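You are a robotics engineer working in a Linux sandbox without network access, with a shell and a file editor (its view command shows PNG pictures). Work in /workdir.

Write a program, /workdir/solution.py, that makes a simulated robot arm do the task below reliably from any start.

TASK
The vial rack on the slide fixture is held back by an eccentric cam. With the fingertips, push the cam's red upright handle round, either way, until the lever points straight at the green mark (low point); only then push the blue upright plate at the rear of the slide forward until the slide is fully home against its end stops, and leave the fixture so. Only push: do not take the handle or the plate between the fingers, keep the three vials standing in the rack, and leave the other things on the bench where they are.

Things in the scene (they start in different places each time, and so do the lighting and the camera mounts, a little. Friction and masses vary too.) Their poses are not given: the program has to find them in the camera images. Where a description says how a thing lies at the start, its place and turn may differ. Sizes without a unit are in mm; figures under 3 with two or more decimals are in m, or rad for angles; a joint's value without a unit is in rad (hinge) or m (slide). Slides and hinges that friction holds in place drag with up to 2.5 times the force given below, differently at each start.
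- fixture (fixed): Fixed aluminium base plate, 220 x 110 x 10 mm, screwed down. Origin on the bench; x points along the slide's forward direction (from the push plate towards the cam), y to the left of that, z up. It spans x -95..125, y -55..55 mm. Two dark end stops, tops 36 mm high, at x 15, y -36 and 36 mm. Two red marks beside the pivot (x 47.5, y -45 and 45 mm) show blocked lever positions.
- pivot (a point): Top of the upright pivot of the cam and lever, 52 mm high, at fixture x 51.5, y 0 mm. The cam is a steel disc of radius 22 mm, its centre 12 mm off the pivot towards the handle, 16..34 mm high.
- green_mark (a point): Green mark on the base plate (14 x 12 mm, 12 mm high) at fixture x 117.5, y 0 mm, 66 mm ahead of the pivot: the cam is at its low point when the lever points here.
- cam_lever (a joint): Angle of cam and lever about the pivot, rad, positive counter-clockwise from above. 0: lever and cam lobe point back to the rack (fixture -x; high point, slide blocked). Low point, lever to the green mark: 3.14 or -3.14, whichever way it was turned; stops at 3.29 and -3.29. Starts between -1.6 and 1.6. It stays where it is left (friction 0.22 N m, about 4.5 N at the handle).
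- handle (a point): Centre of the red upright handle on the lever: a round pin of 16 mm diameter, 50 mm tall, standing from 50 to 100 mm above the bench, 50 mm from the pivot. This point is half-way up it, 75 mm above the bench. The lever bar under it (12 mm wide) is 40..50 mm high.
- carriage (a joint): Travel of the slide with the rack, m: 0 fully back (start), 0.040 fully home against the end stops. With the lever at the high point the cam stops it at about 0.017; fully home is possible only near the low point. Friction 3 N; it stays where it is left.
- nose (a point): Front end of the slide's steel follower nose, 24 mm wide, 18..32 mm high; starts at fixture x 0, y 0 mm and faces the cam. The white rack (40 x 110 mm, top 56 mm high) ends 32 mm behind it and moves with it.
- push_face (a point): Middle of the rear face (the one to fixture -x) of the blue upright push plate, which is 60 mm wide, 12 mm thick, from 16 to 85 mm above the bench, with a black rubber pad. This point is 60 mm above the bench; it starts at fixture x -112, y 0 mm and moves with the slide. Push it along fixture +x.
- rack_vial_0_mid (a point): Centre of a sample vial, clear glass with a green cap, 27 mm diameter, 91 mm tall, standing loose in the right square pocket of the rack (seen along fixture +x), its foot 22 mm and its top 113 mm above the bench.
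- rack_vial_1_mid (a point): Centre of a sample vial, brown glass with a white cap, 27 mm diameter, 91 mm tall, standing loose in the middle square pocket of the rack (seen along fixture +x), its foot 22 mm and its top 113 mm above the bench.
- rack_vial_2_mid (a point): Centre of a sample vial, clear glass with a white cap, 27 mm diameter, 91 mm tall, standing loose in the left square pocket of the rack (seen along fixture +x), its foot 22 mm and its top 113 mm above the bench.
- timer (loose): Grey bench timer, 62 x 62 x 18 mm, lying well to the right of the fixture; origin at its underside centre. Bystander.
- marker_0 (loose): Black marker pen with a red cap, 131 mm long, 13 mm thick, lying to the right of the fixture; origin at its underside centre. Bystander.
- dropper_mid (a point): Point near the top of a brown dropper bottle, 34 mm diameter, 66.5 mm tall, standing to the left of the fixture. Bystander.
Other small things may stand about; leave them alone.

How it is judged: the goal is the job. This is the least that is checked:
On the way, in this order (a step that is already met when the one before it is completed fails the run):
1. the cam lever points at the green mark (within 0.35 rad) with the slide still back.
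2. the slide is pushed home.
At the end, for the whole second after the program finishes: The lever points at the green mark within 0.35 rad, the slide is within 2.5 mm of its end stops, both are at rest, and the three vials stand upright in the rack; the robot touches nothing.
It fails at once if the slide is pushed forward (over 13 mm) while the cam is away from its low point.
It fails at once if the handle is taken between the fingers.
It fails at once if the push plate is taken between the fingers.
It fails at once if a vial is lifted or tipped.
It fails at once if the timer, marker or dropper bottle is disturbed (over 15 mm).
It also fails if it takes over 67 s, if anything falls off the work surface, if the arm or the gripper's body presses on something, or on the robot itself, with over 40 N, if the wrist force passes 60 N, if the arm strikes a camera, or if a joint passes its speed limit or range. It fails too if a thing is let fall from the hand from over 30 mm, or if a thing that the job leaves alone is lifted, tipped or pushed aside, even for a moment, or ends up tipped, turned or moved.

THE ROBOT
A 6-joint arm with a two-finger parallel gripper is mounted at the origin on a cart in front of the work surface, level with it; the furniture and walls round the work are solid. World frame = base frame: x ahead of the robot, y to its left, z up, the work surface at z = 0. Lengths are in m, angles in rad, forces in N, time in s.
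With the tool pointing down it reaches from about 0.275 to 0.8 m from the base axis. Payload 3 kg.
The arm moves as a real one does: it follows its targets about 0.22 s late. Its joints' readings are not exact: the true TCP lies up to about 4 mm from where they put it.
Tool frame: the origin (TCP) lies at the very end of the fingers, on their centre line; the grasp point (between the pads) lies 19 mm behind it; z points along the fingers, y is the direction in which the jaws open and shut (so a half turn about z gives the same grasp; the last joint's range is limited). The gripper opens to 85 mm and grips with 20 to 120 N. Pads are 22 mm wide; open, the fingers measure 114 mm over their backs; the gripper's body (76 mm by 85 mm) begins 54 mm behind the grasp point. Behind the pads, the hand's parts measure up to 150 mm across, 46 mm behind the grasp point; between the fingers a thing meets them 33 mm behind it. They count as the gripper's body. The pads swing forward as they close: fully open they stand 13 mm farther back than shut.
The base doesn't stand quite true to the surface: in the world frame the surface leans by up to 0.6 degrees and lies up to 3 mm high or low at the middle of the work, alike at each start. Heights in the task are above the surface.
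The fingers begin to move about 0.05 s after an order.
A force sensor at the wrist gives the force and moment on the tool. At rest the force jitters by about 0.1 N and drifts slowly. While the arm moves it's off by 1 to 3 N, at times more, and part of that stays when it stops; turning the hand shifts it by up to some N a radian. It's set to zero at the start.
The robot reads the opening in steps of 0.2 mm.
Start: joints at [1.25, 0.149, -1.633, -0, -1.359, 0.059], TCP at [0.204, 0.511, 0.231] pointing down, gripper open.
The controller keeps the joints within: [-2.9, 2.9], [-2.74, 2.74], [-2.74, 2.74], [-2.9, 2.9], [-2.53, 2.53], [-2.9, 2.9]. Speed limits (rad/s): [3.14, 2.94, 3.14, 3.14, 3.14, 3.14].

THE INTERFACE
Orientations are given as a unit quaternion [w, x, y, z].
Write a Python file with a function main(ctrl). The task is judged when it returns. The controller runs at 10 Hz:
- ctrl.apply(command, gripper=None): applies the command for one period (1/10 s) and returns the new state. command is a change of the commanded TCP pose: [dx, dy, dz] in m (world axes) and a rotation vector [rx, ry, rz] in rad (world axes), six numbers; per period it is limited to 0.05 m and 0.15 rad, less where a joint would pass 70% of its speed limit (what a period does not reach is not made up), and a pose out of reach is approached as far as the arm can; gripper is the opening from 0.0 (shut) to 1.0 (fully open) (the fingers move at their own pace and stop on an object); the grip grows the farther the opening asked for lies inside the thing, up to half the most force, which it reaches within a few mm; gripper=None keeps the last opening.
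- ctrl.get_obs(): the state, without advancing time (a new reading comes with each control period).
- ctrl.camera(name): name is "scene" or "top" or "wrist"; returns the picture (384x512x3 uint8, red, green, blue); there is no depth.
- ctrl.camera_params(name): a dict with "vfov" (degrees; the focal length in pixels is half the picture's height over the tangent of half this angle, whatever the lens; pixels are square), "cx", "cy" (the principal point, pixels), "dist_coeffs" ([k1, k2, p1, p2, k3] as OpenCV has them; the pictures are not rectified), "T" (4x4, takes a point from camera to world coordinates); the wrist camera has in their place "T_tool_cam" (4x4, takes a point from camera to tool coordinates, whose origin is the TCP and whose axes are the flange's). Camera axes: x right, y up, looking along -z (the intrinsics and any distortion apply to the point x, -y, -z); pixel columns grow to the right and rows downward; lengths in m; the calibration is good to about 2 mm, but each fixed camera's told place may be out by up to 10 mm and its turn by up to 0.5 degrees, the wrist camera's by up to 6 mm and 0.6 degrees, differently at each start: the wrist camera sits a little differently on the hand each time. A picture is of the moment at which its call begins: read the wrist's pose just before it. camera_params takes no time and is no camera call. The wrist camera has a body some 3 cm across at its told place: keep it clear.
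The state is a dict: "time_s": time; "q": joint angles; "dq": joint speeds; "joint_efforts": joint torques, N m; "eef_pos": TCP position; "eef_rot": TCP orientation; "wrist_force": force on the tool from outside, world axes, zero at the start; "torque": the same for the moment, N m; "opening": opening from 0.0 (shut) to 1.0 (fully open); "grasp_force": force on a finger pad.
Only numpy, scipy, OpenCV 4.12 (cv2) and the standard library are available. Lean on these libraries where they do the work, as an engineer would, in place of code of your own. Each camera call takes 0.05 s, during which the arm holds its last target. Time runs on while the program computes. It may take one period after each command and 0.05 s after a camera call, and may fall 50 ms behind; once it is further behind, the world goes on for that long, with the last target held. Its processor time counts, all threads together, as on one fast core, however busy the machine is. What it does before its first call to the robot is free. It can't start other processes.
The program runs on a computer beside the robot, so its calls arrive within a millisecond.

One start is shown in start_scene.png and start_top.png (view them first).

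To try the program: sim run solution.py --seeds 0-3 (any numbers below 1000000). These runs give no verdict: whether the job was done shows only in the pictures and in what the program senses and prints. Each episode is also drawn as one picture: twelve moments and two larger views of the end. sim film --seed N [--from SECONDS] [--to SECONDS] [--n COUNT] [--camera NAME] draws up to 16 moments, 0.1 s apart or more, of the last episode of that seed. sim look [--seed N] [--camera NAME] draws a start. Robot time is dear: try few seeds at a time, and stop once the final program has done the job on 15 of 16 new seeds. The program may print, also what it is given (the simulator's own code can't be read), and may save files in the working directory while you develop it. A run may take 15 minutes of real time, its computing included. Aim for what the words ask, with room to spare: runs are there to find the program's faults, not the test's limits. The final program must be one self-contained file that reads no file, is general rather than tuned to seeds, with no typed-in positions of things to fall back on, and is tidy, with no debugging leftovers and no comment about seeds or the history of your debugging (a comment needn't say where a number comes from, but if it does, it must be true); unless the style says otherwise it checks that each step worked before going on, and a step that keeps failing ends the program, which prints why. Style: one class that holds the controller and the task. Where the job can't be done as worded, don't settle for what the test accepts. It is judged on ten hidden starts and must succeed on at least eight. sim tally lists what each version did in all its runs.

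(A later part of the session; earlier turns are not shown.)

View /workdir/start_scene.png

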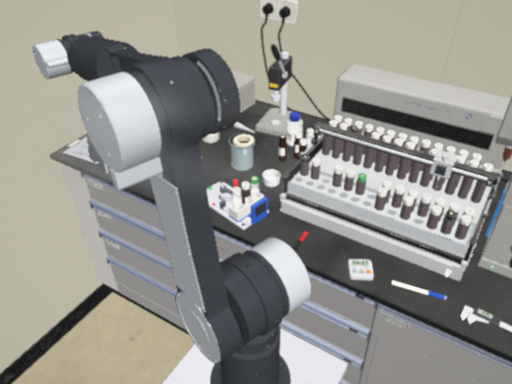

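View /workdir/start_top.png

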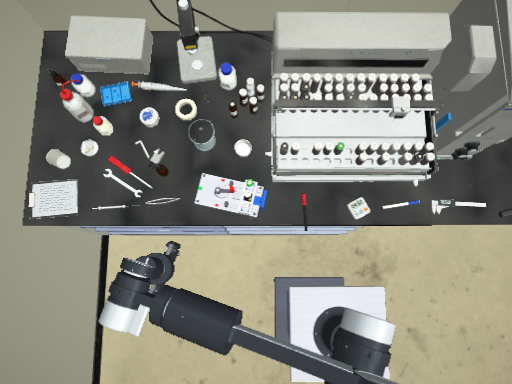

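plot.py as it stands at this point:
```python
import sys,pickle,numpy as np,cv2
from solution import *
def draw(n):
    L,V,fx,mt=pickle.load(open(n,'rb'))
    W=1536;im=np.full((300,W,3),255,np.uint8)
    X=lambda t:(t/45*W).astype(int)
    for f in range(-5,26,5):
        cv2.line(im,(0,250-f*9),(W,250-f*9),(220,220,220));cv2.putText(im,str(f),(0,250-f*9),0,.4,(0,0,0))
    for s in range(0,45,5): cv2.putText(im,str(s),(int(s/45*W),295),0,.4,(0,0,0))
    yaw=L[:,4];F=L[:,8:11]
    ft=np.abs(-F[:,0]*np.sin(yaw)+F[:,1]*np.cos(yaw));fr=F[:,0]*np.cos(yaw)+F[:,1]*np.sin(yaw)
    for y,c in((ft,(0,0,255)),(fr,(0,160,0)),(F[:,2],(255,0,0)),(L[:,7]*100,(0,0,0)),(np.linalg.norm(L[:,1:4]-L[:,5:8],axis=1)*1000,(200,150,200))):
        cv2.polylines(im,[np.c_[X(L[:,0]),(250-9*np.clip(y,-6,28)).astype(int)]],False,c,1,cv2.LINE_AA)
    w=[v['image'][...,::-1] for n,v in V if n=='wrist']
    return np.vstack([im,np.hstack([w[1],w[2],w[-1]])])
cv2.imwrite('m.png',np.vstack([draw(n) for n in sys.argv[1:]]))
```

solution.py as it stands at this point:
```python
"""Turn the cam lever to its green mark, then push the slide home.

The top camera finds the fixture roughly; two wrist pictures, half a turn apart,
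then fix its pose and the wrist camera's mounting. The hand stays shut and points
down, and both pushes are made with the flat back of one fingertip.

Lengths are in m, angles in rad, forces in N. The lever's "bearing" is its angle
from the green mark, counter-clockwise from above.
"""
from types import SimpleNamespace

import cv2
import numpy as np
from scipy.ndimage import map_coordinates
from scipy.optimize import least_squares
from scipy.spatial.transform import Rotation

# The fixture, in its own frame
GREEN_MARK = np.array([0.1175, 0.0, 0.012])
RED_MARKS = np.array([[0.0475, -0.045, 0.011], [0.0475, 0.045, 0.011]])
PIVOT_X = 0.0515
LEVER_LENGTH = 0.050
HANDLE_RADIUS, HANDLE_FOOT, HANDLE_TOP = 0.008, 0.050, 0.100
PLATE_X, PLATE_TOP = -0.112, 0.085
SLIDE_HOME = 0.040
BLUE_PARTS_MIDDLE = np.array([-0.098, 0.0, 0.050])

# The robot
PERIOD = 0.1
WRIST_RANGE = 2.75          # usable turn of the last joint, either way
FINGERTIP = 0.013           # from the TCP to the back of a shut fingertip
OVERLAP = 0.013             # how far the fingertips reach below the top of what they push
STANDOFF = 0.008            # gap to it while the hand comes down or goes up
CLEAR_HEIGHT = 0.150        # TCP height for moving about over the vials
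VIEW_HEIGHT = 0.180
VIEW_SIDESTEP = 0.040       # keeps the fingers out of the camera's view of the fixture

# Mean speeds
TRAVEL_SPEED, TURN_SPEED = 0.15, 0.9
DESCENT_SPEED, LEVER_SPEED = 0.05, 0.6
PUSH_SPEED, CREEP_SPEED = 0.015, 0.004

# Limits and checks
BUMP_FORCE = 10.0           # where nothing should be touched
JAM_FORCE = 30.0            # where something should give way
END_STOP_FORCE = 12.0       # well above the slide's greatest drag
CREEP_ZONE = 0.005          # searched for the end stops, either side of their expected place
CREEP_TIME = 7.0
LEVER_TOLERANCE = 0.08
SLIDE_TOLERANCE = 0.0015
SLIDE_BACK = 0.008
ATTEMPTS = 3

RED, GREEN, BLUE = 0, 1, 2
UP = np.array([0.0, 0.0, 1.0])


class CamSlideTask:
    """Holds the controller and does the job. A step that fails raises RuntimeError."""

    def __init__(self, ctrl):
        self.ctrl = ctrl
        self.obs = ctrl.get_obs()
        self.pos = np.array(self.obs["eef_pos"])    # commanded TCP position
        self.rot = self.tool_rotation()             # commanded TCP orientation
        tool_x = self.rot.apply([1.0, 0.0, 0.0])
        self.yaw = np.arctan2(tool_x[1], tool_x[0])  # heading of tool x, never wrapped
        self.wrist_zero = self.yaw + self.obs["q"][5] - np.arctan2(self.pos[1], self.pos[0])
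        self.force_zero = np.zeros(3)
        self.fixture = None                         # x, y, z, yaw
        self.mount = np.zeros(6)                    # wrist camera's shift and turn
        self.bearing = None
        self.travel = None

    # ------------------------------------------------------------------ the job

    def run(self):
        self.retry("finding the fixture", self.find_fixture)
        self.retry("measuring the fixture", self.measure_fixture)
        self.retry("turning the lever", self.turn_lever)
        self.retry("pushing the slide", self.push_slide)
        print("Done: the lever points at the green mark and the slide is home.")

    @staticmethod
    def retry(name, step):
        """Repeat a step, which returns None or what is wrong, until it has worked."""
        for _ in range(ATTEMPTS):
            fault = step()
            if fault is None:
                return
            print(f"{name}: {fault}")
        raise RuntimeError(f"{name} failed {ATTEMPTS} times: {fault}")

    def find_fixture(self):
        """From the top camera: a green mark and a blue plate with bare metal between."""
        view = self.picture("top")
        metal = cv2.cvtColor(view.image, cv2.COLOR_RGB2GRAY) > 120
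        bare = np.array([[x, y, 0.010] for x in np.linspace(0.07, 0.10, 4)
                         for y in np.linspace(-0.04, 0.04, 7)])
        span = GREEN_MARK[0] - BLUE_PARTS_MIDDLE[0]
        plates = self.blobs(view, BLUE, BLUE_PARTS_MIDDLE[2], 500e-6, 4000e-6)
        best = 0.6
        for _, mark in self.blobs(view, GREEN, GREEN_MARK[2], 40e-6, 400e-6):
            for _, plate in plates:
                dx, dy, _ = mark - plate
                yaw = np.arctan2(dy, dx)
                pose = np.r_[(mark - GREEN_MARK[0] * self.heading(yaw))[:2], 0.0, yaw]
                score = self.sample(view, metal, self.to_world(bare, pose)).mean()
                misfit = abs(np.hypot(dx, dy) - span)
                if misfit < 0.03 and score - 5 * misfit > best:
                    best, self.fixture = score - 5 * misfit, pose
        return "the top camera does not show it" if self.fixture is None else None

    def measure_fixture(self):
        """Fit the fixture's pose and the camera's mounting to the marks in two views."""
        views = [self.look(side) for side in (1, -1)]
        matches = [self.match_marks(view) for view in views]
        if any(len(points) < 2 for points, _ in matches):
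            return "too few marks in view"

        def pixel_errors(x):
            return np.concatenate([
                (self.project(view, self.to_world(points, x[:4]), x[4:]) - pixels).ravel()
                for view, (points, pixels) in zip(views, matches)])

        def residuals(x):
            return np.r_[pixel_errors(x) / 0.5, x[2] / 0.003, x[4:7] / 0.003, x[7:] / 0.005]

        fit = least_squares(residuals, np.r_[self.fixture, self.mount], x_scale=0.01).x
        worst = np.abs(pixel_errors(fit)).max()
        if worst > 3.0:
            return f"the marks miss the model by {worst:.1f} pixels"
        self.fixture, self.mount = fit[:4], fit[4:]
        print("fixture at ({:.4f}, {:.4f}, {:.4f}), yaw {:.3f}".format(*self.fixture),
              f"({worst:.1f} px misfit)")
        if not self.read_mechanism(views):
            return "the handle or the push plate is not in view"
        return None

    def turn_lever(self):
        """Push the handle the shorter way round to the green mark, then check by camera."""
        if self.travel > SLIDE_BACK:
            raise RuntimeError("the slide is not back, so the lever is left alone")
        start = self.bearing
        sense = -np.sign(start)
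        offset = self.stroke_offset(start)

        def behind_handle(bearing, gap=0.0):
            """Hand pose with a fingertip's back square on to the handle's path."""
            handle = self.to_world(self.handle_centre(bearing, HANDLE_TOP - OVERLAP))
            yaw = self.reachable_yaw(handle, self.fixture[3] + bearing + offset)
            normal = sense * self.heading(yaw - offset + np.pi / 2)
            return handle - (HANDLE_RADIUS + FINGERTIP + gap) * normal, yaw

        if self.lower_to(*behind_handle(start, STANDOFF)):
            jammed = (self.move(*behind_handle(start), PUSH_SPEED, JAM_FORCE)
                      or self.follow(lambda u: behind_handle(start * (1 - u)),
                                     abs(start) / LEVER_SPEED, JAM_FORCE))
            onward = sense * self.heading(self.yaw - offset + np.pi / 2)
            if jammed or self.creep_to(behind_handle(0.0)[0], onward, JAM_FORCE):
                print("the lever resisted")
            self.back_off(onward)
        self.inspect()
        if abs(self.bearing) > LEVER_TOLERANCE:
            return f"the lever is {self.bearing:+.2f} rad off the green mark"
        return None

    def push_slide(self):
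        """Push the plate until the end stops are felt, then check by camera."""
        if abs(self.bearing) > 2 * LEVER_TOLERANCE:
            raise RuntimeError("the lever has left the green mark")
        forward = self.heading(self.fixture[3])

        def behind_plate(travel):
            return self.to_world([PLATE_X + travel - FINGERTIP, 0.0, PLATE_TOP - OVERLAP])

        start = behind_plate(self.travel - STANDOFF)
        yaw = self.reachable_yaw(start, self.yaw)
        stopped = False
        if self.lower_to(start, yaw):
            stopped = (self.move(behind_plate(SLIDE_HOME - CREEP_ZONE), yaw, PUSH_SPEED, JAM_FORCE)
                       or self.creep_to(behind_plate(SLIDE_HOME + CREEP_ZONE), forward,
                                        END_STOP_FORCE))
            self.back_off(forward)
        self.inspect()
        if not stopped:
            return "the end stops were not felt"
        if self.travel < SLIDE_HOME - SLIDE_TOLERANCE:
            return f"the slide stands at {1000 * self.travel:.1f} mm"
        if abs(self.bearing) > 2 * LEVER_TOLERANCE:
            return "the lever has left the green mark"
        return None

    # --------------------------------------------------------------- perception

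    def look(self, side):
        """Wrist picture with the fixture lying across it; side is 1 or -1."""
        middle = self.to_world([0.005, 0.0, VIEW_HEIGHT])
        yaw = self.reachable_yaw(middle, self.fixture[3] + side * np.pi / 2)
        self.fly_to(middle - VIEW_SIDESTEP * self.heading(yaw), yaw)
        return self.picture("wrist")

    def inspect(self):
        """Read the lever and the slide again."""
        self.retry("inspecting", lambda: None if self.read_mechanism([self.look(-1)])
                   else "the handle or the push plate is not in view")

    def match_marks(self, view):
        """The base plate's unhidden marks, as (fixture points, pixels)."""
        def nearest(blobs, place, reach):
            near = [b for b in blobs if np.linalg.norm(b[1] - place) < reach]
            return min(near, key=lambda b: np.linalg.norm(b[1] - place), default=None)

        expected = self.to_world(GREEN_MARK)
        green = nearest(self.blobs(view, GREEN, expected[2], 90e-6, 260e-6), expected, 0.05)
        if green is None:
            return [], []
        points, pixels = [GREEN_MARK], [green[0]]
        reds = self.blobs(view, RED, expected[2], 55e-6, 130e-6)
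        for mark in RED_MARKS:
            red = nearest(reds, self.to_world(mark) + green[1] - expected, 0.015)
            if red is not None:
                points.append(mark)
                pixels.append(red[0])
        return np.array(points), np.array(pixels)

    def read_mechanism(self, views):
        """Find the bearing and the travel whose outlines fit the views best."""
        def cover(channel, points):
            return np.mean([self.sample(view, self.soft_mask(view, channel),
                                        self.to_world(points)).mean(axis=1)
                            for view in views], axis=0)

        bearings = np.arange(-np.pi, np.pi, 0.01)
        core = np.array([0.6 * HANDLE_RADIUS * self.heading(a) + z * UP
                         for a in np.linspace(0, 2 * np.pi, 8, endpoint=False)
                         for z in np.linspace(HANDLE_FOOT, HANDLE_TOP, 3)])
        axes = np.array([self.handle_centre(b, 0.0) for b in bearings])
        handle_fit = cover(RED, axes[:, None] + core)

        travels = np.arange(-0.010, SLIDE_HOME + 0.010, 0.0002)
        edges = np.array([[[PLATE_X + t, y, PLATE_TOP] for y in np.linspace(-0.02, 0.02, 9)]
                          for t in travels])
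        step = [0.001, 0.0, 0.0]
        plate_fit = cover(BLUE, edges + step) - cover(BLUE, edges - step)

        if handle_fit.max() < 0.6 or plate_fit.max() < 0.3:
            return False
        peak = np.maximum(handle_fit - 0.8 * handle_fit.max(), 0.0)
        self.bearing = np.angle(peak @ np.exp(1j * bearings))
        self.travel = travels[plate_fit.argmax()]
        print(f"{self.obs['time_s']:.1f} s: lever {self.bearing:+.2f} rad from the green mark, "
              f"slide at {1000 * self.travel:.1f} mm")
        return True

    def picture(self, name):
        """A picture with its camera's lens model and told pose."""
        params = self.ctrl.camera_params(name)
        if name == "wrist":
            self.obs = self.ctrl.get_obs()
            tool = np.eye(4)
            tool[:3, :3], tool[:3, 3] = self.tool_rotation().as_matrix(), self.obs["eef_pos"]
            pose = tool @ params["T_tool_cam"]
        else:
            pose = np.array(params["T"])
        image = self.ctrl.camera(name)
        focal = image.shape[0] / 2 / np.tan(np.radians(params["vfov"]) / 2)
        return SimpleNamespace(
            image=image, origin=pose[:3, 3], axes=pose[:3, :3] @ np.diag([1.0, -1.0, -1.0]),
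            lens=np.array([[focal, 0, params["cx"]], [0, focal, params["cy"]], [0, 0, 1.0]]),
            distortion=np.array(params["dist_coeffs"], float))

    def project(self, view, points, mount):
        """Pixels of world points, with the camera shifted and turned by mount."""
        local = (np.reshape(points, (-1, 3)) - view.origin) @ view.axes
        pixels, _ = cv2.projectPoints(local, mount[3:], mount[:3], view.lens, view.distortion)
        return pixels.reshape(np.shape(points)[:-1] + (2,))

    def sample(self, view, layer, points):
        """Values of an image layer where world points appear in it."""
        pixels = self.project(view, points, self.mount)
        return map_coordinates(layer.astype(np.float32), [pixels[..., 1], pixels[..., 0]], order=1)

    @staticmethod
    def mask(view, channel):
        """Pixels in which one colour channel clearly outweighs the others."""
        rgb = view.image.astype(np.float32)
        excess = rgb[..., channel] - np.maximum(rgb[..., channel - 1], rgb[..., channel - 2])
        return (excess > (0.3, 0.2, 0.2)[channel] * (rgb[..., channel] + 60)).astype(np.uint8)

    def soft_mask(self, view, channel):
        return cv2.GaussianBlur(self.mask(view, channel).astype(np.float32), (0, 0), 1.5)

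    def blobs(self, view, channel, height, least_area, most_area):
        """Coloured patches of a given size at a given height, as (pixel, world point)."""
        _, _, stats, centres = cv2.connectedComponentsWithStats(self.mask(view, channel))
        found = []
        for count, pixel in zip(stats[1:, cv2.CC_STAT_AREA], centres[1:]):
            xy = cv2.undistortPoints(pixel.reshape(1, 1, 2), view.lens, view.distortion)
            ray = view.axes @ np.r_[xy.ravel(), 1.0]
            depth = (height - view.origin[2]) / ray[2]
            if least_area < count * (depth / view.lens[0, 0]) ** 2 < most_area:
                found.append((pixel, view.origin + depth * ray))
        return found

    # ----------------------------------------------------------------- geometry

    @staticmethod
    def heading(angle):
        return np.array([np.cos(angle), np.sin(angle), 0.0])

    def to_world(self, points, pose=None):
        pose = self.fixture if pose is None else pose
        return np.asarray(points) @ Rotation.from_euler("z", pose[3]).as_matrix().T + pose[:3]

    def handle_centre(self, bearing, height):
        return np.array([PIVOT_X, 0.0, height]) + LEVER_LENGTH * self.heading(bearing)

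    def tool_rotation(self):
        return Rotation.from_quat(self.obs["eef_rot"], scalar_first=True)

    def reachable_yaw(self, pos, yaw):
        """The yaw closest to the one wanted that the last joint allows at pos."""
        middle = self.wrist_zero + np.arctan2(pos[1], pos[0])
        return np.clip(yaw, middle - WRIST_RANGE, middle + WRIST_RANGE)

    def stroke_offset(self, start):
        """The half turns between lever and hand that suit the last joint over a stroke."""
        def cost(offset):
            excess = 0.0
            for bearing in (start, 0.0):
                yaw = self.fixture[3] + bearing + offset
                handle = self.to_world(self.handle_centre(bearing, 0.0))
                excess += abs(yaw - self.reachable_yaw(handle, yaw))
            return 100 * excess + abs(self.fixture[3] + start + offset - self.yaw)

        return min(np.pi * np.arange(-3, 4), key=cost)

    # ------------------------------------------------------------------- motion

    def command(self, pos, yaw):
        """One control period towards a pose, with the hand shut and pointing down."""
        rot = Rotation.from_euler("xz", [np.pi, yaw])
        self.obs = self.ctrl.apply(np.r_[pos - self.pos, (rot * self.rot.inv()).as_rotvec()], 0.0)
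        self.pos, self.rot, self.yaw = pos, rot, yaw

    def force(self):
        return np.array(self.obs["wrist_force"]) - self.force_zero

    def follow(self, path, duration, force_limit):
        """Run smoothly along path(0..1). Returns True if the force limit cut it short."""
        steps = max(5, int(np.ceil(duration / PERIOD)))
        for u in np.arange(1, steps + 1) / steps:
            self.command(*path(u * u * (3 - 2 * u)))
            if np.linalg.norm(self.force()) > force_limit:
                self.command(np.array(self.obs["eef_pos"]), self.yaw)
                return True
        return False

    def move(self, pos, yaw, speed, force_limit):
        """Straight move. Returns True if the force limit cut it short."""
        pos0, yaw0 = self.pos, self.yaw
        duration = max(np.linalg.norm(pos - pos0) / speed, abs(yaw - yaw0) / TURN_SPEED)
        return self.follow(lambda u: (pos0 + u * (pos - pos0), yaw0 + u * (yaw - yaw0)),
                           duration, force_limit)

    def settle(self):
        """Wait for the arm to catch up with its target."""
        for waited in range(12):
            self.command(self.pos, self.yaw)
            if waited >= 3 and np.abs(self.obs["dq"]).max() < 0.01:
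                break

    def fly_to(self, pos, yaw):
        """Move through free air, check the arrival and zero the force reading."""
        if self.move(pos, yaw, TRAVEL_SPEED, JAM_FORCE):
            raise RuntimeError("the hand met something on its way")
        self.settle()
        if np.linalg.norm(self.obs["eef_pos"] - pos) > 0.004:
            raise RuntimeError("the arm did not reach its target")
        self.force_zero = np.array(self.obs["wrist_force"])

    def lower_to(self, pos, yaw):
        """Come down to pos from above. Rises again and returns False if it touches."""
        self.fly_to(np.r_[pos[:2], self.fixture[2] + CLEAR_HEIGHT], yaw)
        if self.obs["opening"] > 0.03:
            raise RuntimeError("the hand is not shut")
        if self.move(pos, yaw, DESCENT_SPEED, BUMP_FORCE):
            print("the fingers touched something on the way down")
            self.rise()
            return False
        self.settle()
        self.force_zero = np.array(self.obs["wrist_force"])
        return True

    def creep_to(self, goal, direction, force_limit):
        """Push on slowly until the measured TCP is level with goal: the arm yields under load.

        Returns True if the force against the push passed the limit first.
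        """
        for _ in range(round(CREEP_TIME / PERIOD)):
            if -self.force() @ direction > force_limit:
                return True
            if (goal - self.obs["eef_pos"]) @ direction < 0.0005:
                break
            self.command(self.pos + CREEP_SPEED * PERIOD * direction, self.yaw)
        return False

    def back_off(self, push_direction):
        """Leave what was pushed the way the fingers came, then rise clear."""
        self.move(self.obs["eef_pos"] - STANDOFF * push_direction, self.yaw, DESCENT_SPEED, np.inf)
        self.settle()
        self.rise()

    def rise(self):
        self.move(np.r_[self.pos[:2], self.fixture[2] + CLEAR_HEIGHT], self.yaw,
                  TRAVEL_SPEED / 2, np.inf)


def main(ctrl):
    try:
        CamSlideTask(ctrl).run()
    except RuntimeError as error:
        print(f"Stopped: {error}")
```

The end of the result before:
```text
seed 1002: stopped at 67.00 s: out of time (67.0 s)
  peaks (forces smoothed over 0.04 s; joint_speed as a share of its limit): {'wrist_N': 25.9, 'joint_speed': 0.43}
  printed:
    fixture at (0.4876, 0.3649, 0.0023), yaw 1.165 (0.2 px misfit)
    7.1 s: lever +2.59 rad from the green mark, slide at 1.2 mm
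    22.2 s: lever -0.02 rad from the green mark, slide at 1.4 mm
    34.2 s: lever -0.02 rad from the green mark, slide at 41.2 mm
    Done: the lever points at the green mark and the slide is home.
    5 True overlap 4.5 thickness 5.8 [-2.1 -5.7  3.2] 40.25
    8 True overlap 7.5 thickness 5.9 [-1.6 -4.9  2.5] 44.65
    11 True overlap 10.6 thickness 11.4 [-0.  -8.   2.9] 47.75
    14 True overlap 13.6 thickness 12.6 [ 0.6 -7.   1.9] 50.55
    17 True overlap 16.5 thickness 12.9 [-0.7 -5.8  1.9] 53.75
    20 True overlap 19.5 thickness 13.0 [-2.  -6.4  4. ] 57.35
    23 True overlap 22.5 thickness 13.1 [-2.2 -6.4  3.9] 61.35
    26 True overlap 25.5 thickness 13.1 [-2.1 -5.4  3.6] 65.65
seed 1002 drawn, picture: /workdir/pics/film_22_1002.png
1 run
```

```bash
cd /workdir; python3 - <<'E'
s=open('solution.py').read()
a="OVERLAP = 0.013             # how far the fingertips reach below the top of what they push\nSTANDOFF = 0.008            # gap to it while the hand comes down or goes up"
assert a in s
s=s.replace(a,"OVERLAP = 0.020             # reach below the top of what is pushed: mid-way up the flat back\nSTANDOFF = 0.008            # gap to what is pushed while the hand comes down or goes up")
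open('solution.py','w').write(s)
E
cat solution.py hook.py > dev.py; sim run dev.py --seeds 1002,10;  python3 plot.py d/r_1.1655.pkl d/r_1.0414.pkl
```

View /workdir/m.png

```text
seed 1002: ran (35.75 s)
  peaks (forces smoothed over 0.04 s; joint_speed as a share of its limit): {'wrist_N': 16.59, 'joint_speed': 0.43}
  printed:
    fixture at (0.4876, 0.3649, 0.0023), yaw 1.165 (0.2 px misfit)
    7.1 s: lever +2.59 rad from the green mark, slide at 1.2 mm
    22.4 s: lever -0.03 rad from the green mark, slide at 1.4 mm
    34.4 s: lever -0.03 rad from the green mark, slide at 41.2 mm
    Done: the lever points at the green mark and the slide is home.
    mount [ 0.1  1.1 -2.1 -1.2 -0.1 -0. ]
    d/r_1.1655.pkl
seed 10: ran (37.05 s)
  peaks (forces smoothed over 0.04 s; joint_speed as a share of its limit): {'wrist_N': 16.78, 'joint_speed': 0.44}
  printed:
    fixture at (0.4616, 0.3515, -0.0014), yaw 1.041 (0.3 px misfit)
    7.0 s: lever -3.11 rad from the green mark, slide at 1.0 mm
    23.9 s: lever +0.01 rad from the green mark, slide at 1.0 mm
    35.7 s: lever +0.01 rad from the green mark, slide at 40.8 mm
    Done: the lever points at the green mark and the slide is home.
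    mount [-3.4  1.7  1.9 -2.1 -4.3 -0.9]
    d/r_1.0414.pkl
seed 10 drawn, picture: /workdir/pics/film_24_10.png
seed 1002 drawn, picture: /workdir/pics/film_24_1002.png
2 run
```

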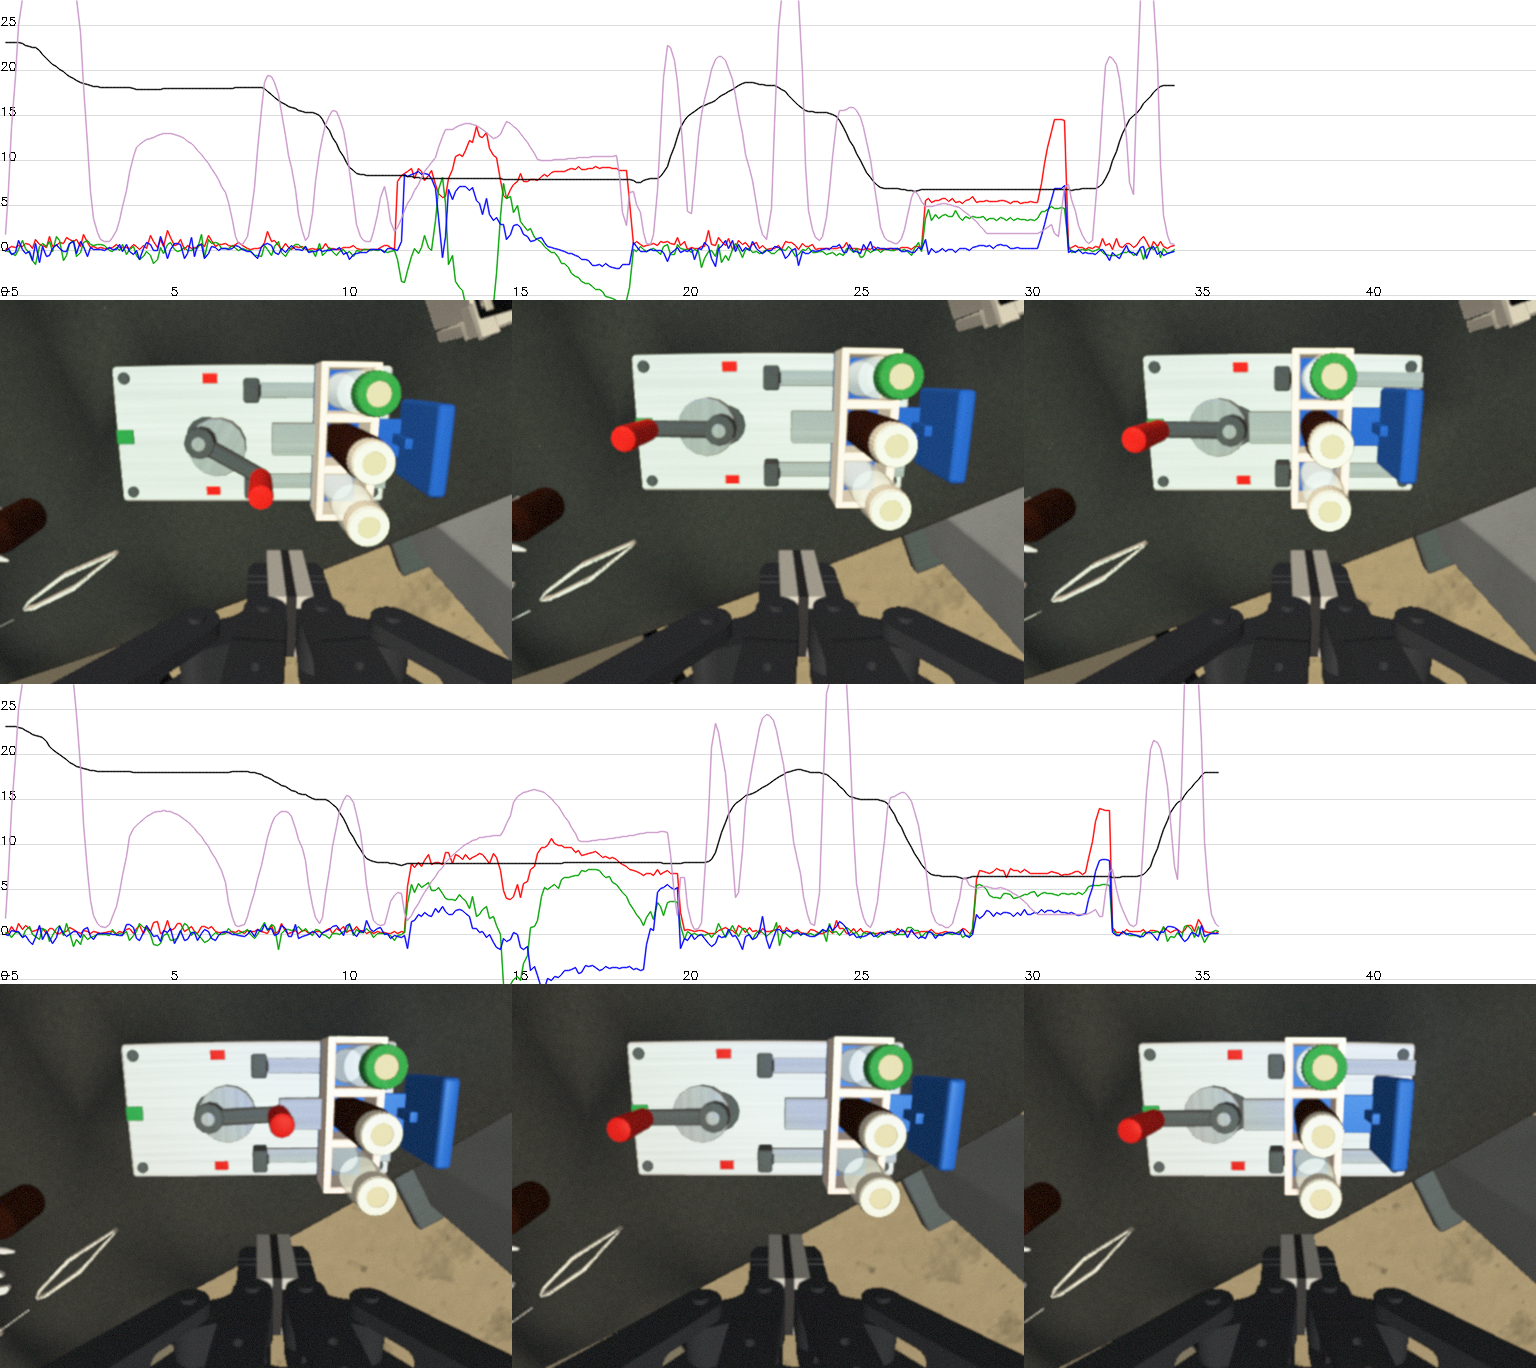

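```bash
cd /workdir; sim run solution.py --seeds 2000-2007 > a.log; grep -v "drawn\|fixture at" a.log | cut -c1-130 | sed 's/peaks.*{/{/'; if [ $(grep -c Done a.log) = 8 ]; then sim run solution.py --seeds 2008-2015 > b.log; grep -v "drawn\|fixture at" b.log| sed 's/peaks.*{/{/'; fi
python3 -c "
import cv2,glob,numpy as np
ims=[cv2.imread(glob.glob(f'pics/film_*_{s}.png')[0]) for s in range(2000,2016)]
w=[cv2.putText(cv2.resize(i[675:1000,60:540],None,fx=.9,fy=.9),str(2000+k),(4,20),0,.6,(0,255,255)) for k,i in enumerate(ims)]
cv2.imwrite('m.png',np.vstack([np.hstack(w[i:i+4]) for i in range(0,16,4)]))
w=[i[675:975,600:1200] for i in ims]
cv2.imwrite('f.png',cv2.resize(np.vstack([np.hstack(w[i:i+4]) for i in range(0,16,4)]),None,fx=.8,fy=.8,interpolation=cv2.INTER_AREA))
"
```

View /workdir/m.png

View /workdir/f.png

```text
seed 2000: ran (26.0 s)
  {'wrist_N': 21.99, 'joint_speed': 0.44}
  printed:
    6.9 s: lever -2.66 rad from the green mark, slide at 1.4 mm
    inspecting: the handle or the push plate is not in view
    inspecting: the handle or the push plate is not in view
    inspecting: the handle or the push plate is not in view
    Stopped: inspecting failed 3 times: the handle or the push plate is not in view
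seed 2001: ran (36.25 s)
  {'wrist_N': 13.96, 'joint_speed': 0.5}
  printed:
    7.0 s: lever +2.92 rad from the green mark, slide at 1.0 mm
    22.9 s: lever -0.02 rad from the green mark, slide at 1.0 mm
    34.9 s: lever -0.02 rad from the green mark, slide at 41.2 mm
    Done: the lever points at the green mark and the slide is home.
seed 2002: ran (36.45 s)
  {'wrist_N': 16.37, 'joint_speed': 0.44}
  printed:
    7.1 s: lever -2.84 rad from the green mark, slide at 1.0 mm
    23.1 s: lever -0.01 rad from the green mark, slide at 1.0 mm
    35.1 s: lever -0.01 rad from the green mark, slide at 41.0 mm
    Done: the lever points at the green mark and the slide is home.
seed 2003: ran (31.85 s)
  {'wrist_N': 13.84, 'joint_speed': 0.51}
  printed:
    6.9 s: lever -1.57 rad from the green mark, slide at 1.4 mm
    18.6 s: lever -0.01 rad from the green mark, slide at 1.6 mm
    30.5 s: lever -0.01 rad from the green mark, slide at 41.2 mm
    Done: the lever points at the green mark and the slide is home.
seed 2004: ran (32.55 s)
  {'wrist_N': 17.55, 'joint_speed': 0.44}
  printed:
    6.9 s: lever -1.80 rad from the green mark, slide at 1.0 mm
    19.4 s: lever +0.01 rad from the green mark, slide at 0.8 mm
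    31.2 s: lever +0.01 rad from the green mark, slide at 40.8 mm
    Done: the lever points at the green mark and the slide is home.
seed 2005: ran (32.65 s)
  {'wrist_N': 17.87, 'joint_speed': 0.45}
  printed:
    7.0 s: lever -1.76 rad from the green mark, slide at 0.8 mm
    19.4 s: lever +0.01 rad from the green mark, slide at 0.8 mm
    31.3 s: lever +0.01 rad from the green mark, slide at 40.8 mm
    Done: the lever points at the green mark and the slide is home.
seed 2006: ran (33.75 s)
  {'wrist_N': 14.42, 'joint_speed': 0.47}
  printed:
    7.0 s: lever +2.14 rad from the green mark, slide at 0.8 mm
    20.4 s: lever -0.01 rad from the green mark, slide at 0.8 mm
    32.4 s: lever -0.01 rad from the green mark, slide at 40.8 mm
    Done: the lever points at the green mark and the slide is home.
seed 2007: ran (35.65 s)
  {'wrist_N': 18.75, 'joint_speed': 0.43}
  printed:
    7.2 s: lever +2.46 rad from the green mark, slide at 0.8 mm
    22.2 s: lever -0.01 rad from the green mark, slide at 0.6 mm
    34.3 s: lever -0.01 rad from the green mark, slide at 40.8 mm
    Done: the lever points at the green mark and the slide is home.
8 run
Traceback (most recent call last):
  File "<string>", line 3, in <module>
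    ims=[cv2.imread(glob.glob(f'pics/film_*_{s}.png')[0]) for s in range(2000,2016)]
                    ~~~~~~~~~~~~~~~~~~~~~~~~~~~~~~~~~^^^
IndexError: list index out of range
```

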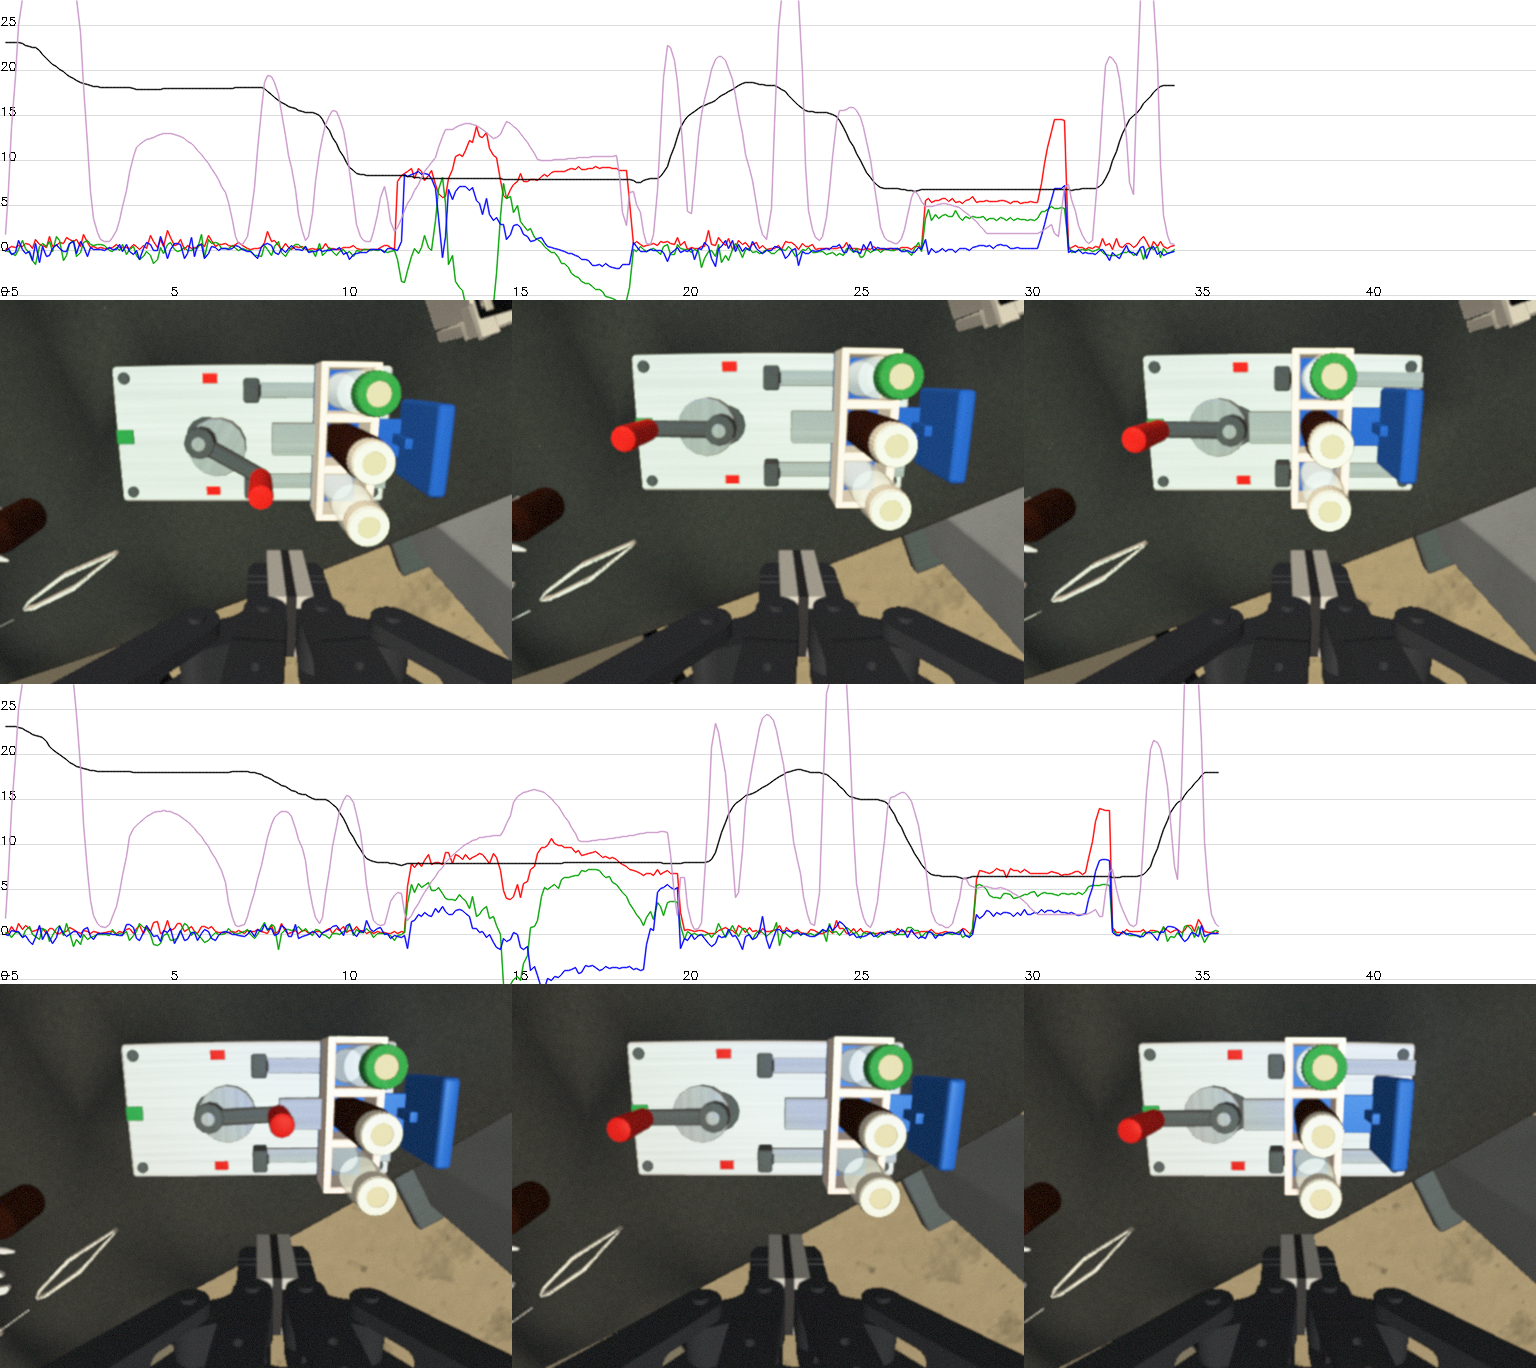

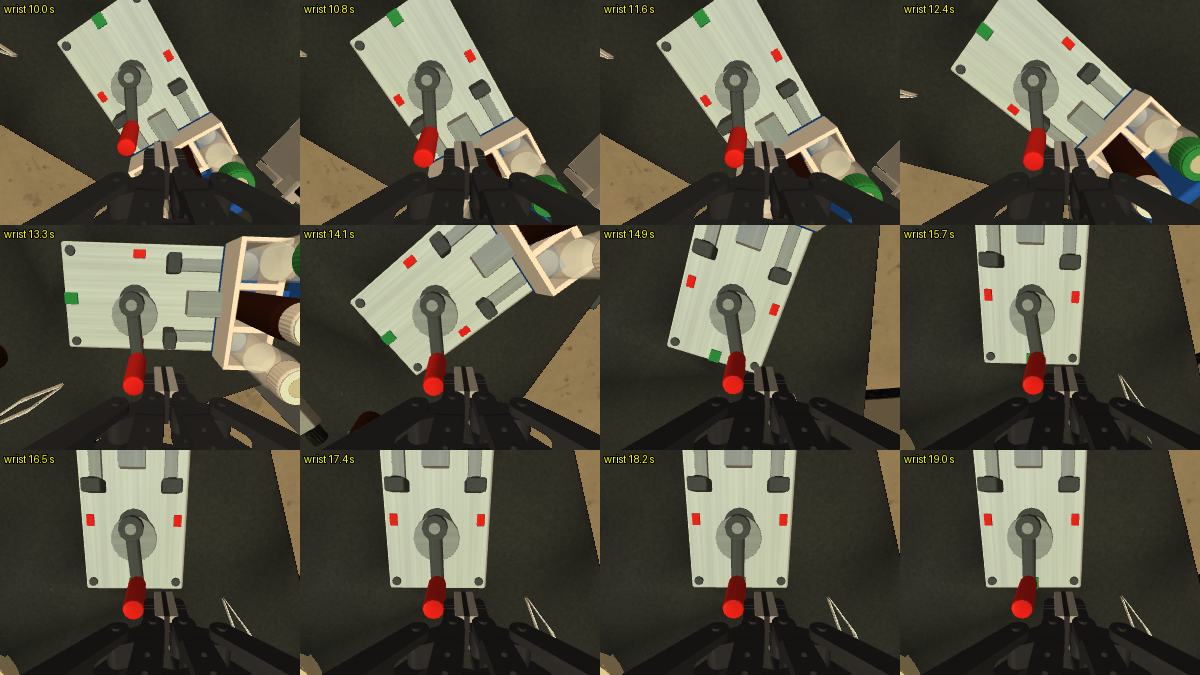

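```bash
cd /workdir; sim run dev.py --seeds 2000 | tee c.log; n=$(grep -o 'd/r_.*pkl' c.log); python3 plot.py $n
```

View /workdir/m.png

```text
seed 2000: ran (26.0 s)
  peaks (forces smoothed over 0.04 s; joint_speed as a share of its limit): {'wrist_N': 21.99, 'joint_speed': 0.44}
  printed:
    fixture at (0.4590, 0.3627, 0.0011), yaw 1.230 (0.2 px misfit)
    6.9 s: lever -2.66 rad from the green mark, slide at 1.4 mm
    inspecting: the handle or the push plate is not in view
    inspecting: the handle or the push plate is not in view
    inspecting: the handle or the push plate is not in view
    Stopped inspecting failed 3 times: the handle or the push plate is not in view
    mount [-0.6 -1.  -1.5  0.8  0.4  0.1]
    d/r_1.2305.pkl
seed 2000 drawn, picture: /workdir/pics/film_33_2000.png
1 run
```

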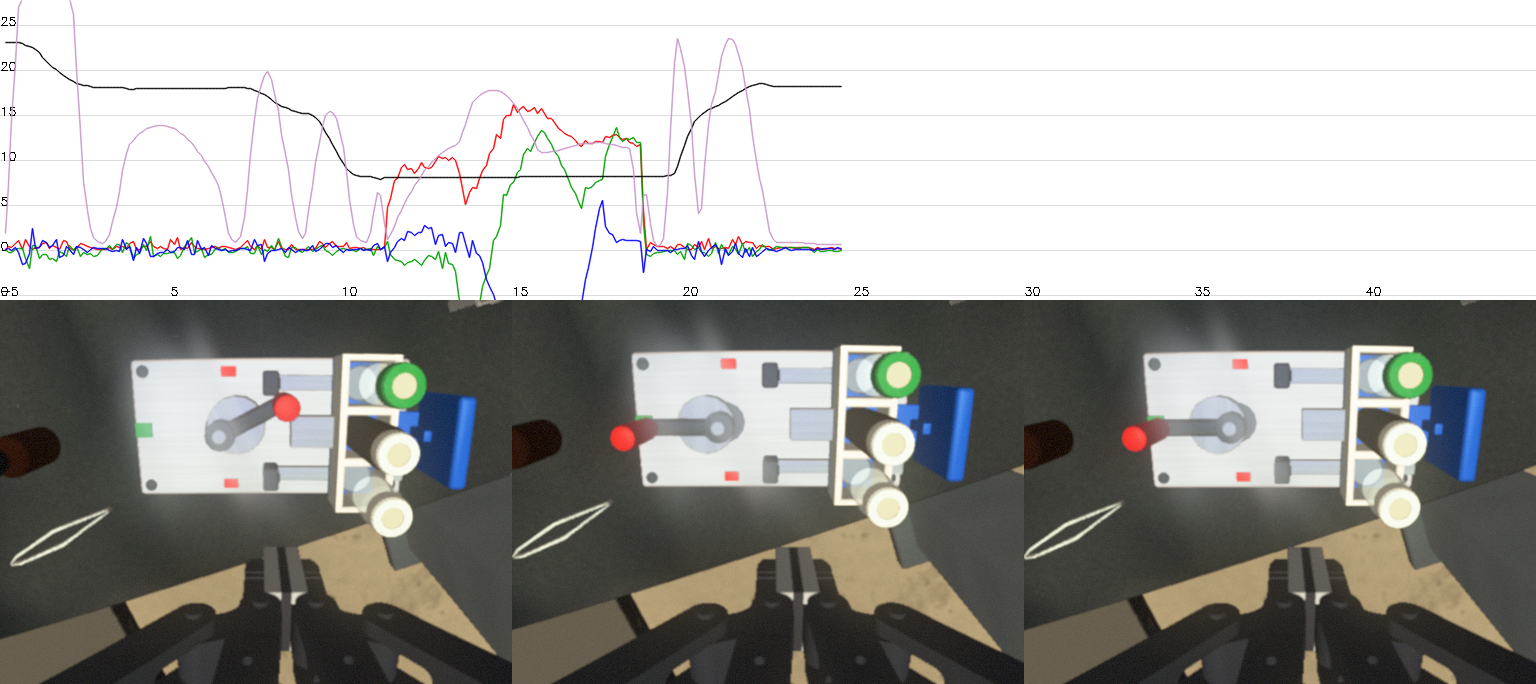

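```bash
cd /workdir; cat > t5.py <<'E'
import pickle,glob,numpy as np,cv2
from solution import *
np.set_printoptions(precision=2,suppress=True,linewidth=200)
def ex(im,c):
    l=(im/255.)**2.2; return l[...,c]-np.maximum(l[...,c-1],l[...,c-2])
rows=[]
for n in sorted(glob.glob('d/r_*')):
    L,V,fx,mt=pickle.load(open(n,'rb'))
    t=CamSlideTask.__new__(CamSlideTask);t.fixture=fx;t.mount=mt
    o=[]
    for k in (1,2):
        v=SimpleNamespace(**V[k][1])
        o+=[t.sample(v,ex(v.image,1),t.to_world([GREEN_MARK])),t.sample(v,ex(v.image,0),t.to_world(RED_MARKS)),t.sample(v,ex(v.image,2),t.to_world([[-.105,0,.085],[.09,.03,.01]]))]
    v=SimpleNamespace(**V[3][1]); o+=[t.sample(v,ex(v.image,0),t.to_world([t.handle_centre(0,.1)]))]
    print(n,*o)
    if '1.2305' in n or '1.0074' in n:
      for k in (1,3):
        im=V[k][1]['image']; rows.append(np.hstack([im[...,::-1]]+[cv2.cvtColor(np.clip(ex(im,c)*400,0,255).astype(np.uint8),8) for c in range(3)]))
cv2.imwrite('m.png',np.vstack(rows))
print([round(float(ex(cv2.imread(f'tops/{s}.png')[150:230,180:232,::-1],1).max()),2) for s in range(10,50)])
E
python3 t5.py
```

View /workdir/m.png

```text
d/r_0.9983.pkl [0.53] [0.44 0.86] [ 0.56 -0.04] [0.51] [0.11 0.83] [ 0.53 -0.05] [0.8]
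d/r_1.0013.pkl [0.55] [0.87 0.89] [0.6  0.05] [0.55] [0.86 0.87] [0.57 0.06] [0.86]
d/r_1.0074.pkl [0.57] [0.9  0.87] [0.63 0.06] [0.61] [0.89 0.89] [0.62 0.07] [0.93]
d/r_1.0414.pkl [0.35] [0.83 0.84] [ 0.52 -0.03] [0.35] [0.85 0.82] [ 0.52 -0.06] [0.79]
d/r_1.1620.pkl [0.52] [0.95 0.95] [0.6  0.07] [0.36] [0.87 0.88] [0.47 0.09] [0.88]
d/r_1.1655.pkl [0.36] [0.91 0.91] [ 0.48 -0.08] [0.37] [0.91 0.91] [ 0.48 -0.08] [0.9]
d/r_1.2305.pkl [0.41] [0.88 0.86] [ 0.55 -0.  ] [0.31] [0.84 0.73] [ 0.55 -0.03] [0.91]
d/r_1.2463.pkl [0.33] [0.76 0.8 ] [ 0.45 -0.03] [0.32] [0.75 0.72] [ 0.42 -0.05] [0.73]
d/r_1.2743.pkl [0.54] [0.87 0.12] [ 0.52 -0.02] [0.55] [ 0.88 -0.01] [ 0.52 -0.04] [0.84]
d/r_1.4793.pkl [0.48] [0.88 0.88] [ 0.6  -0.11] [0.44] [0.87 0.89] [ 0.53 -0.11] [0.94]
d/r_1.5067.pkl [0.56] [0.87 0.86] [0.65 0.03] [0.57] [0.87 0.87] [0.64 0.04] [0.86]
[0.53, 0.6, 0.67, 0.6, 0.71, 0.67, 0.66, 0.67, 0.7, 0.56, 0.59, 0.58, 0.72, 0.53, 0.69, 0.54, 0.61, 0.61, 0.57, 0.62, 0.4, 0.59, 0.68, 0.67, 0.64, 0.57, 0.7, 0.67, 0.64, 0.7, 0.59, 0.62, 0.63, 0.69, 0.5, 0.57, 0.64, 0.64, 0.68, 0.59]
```

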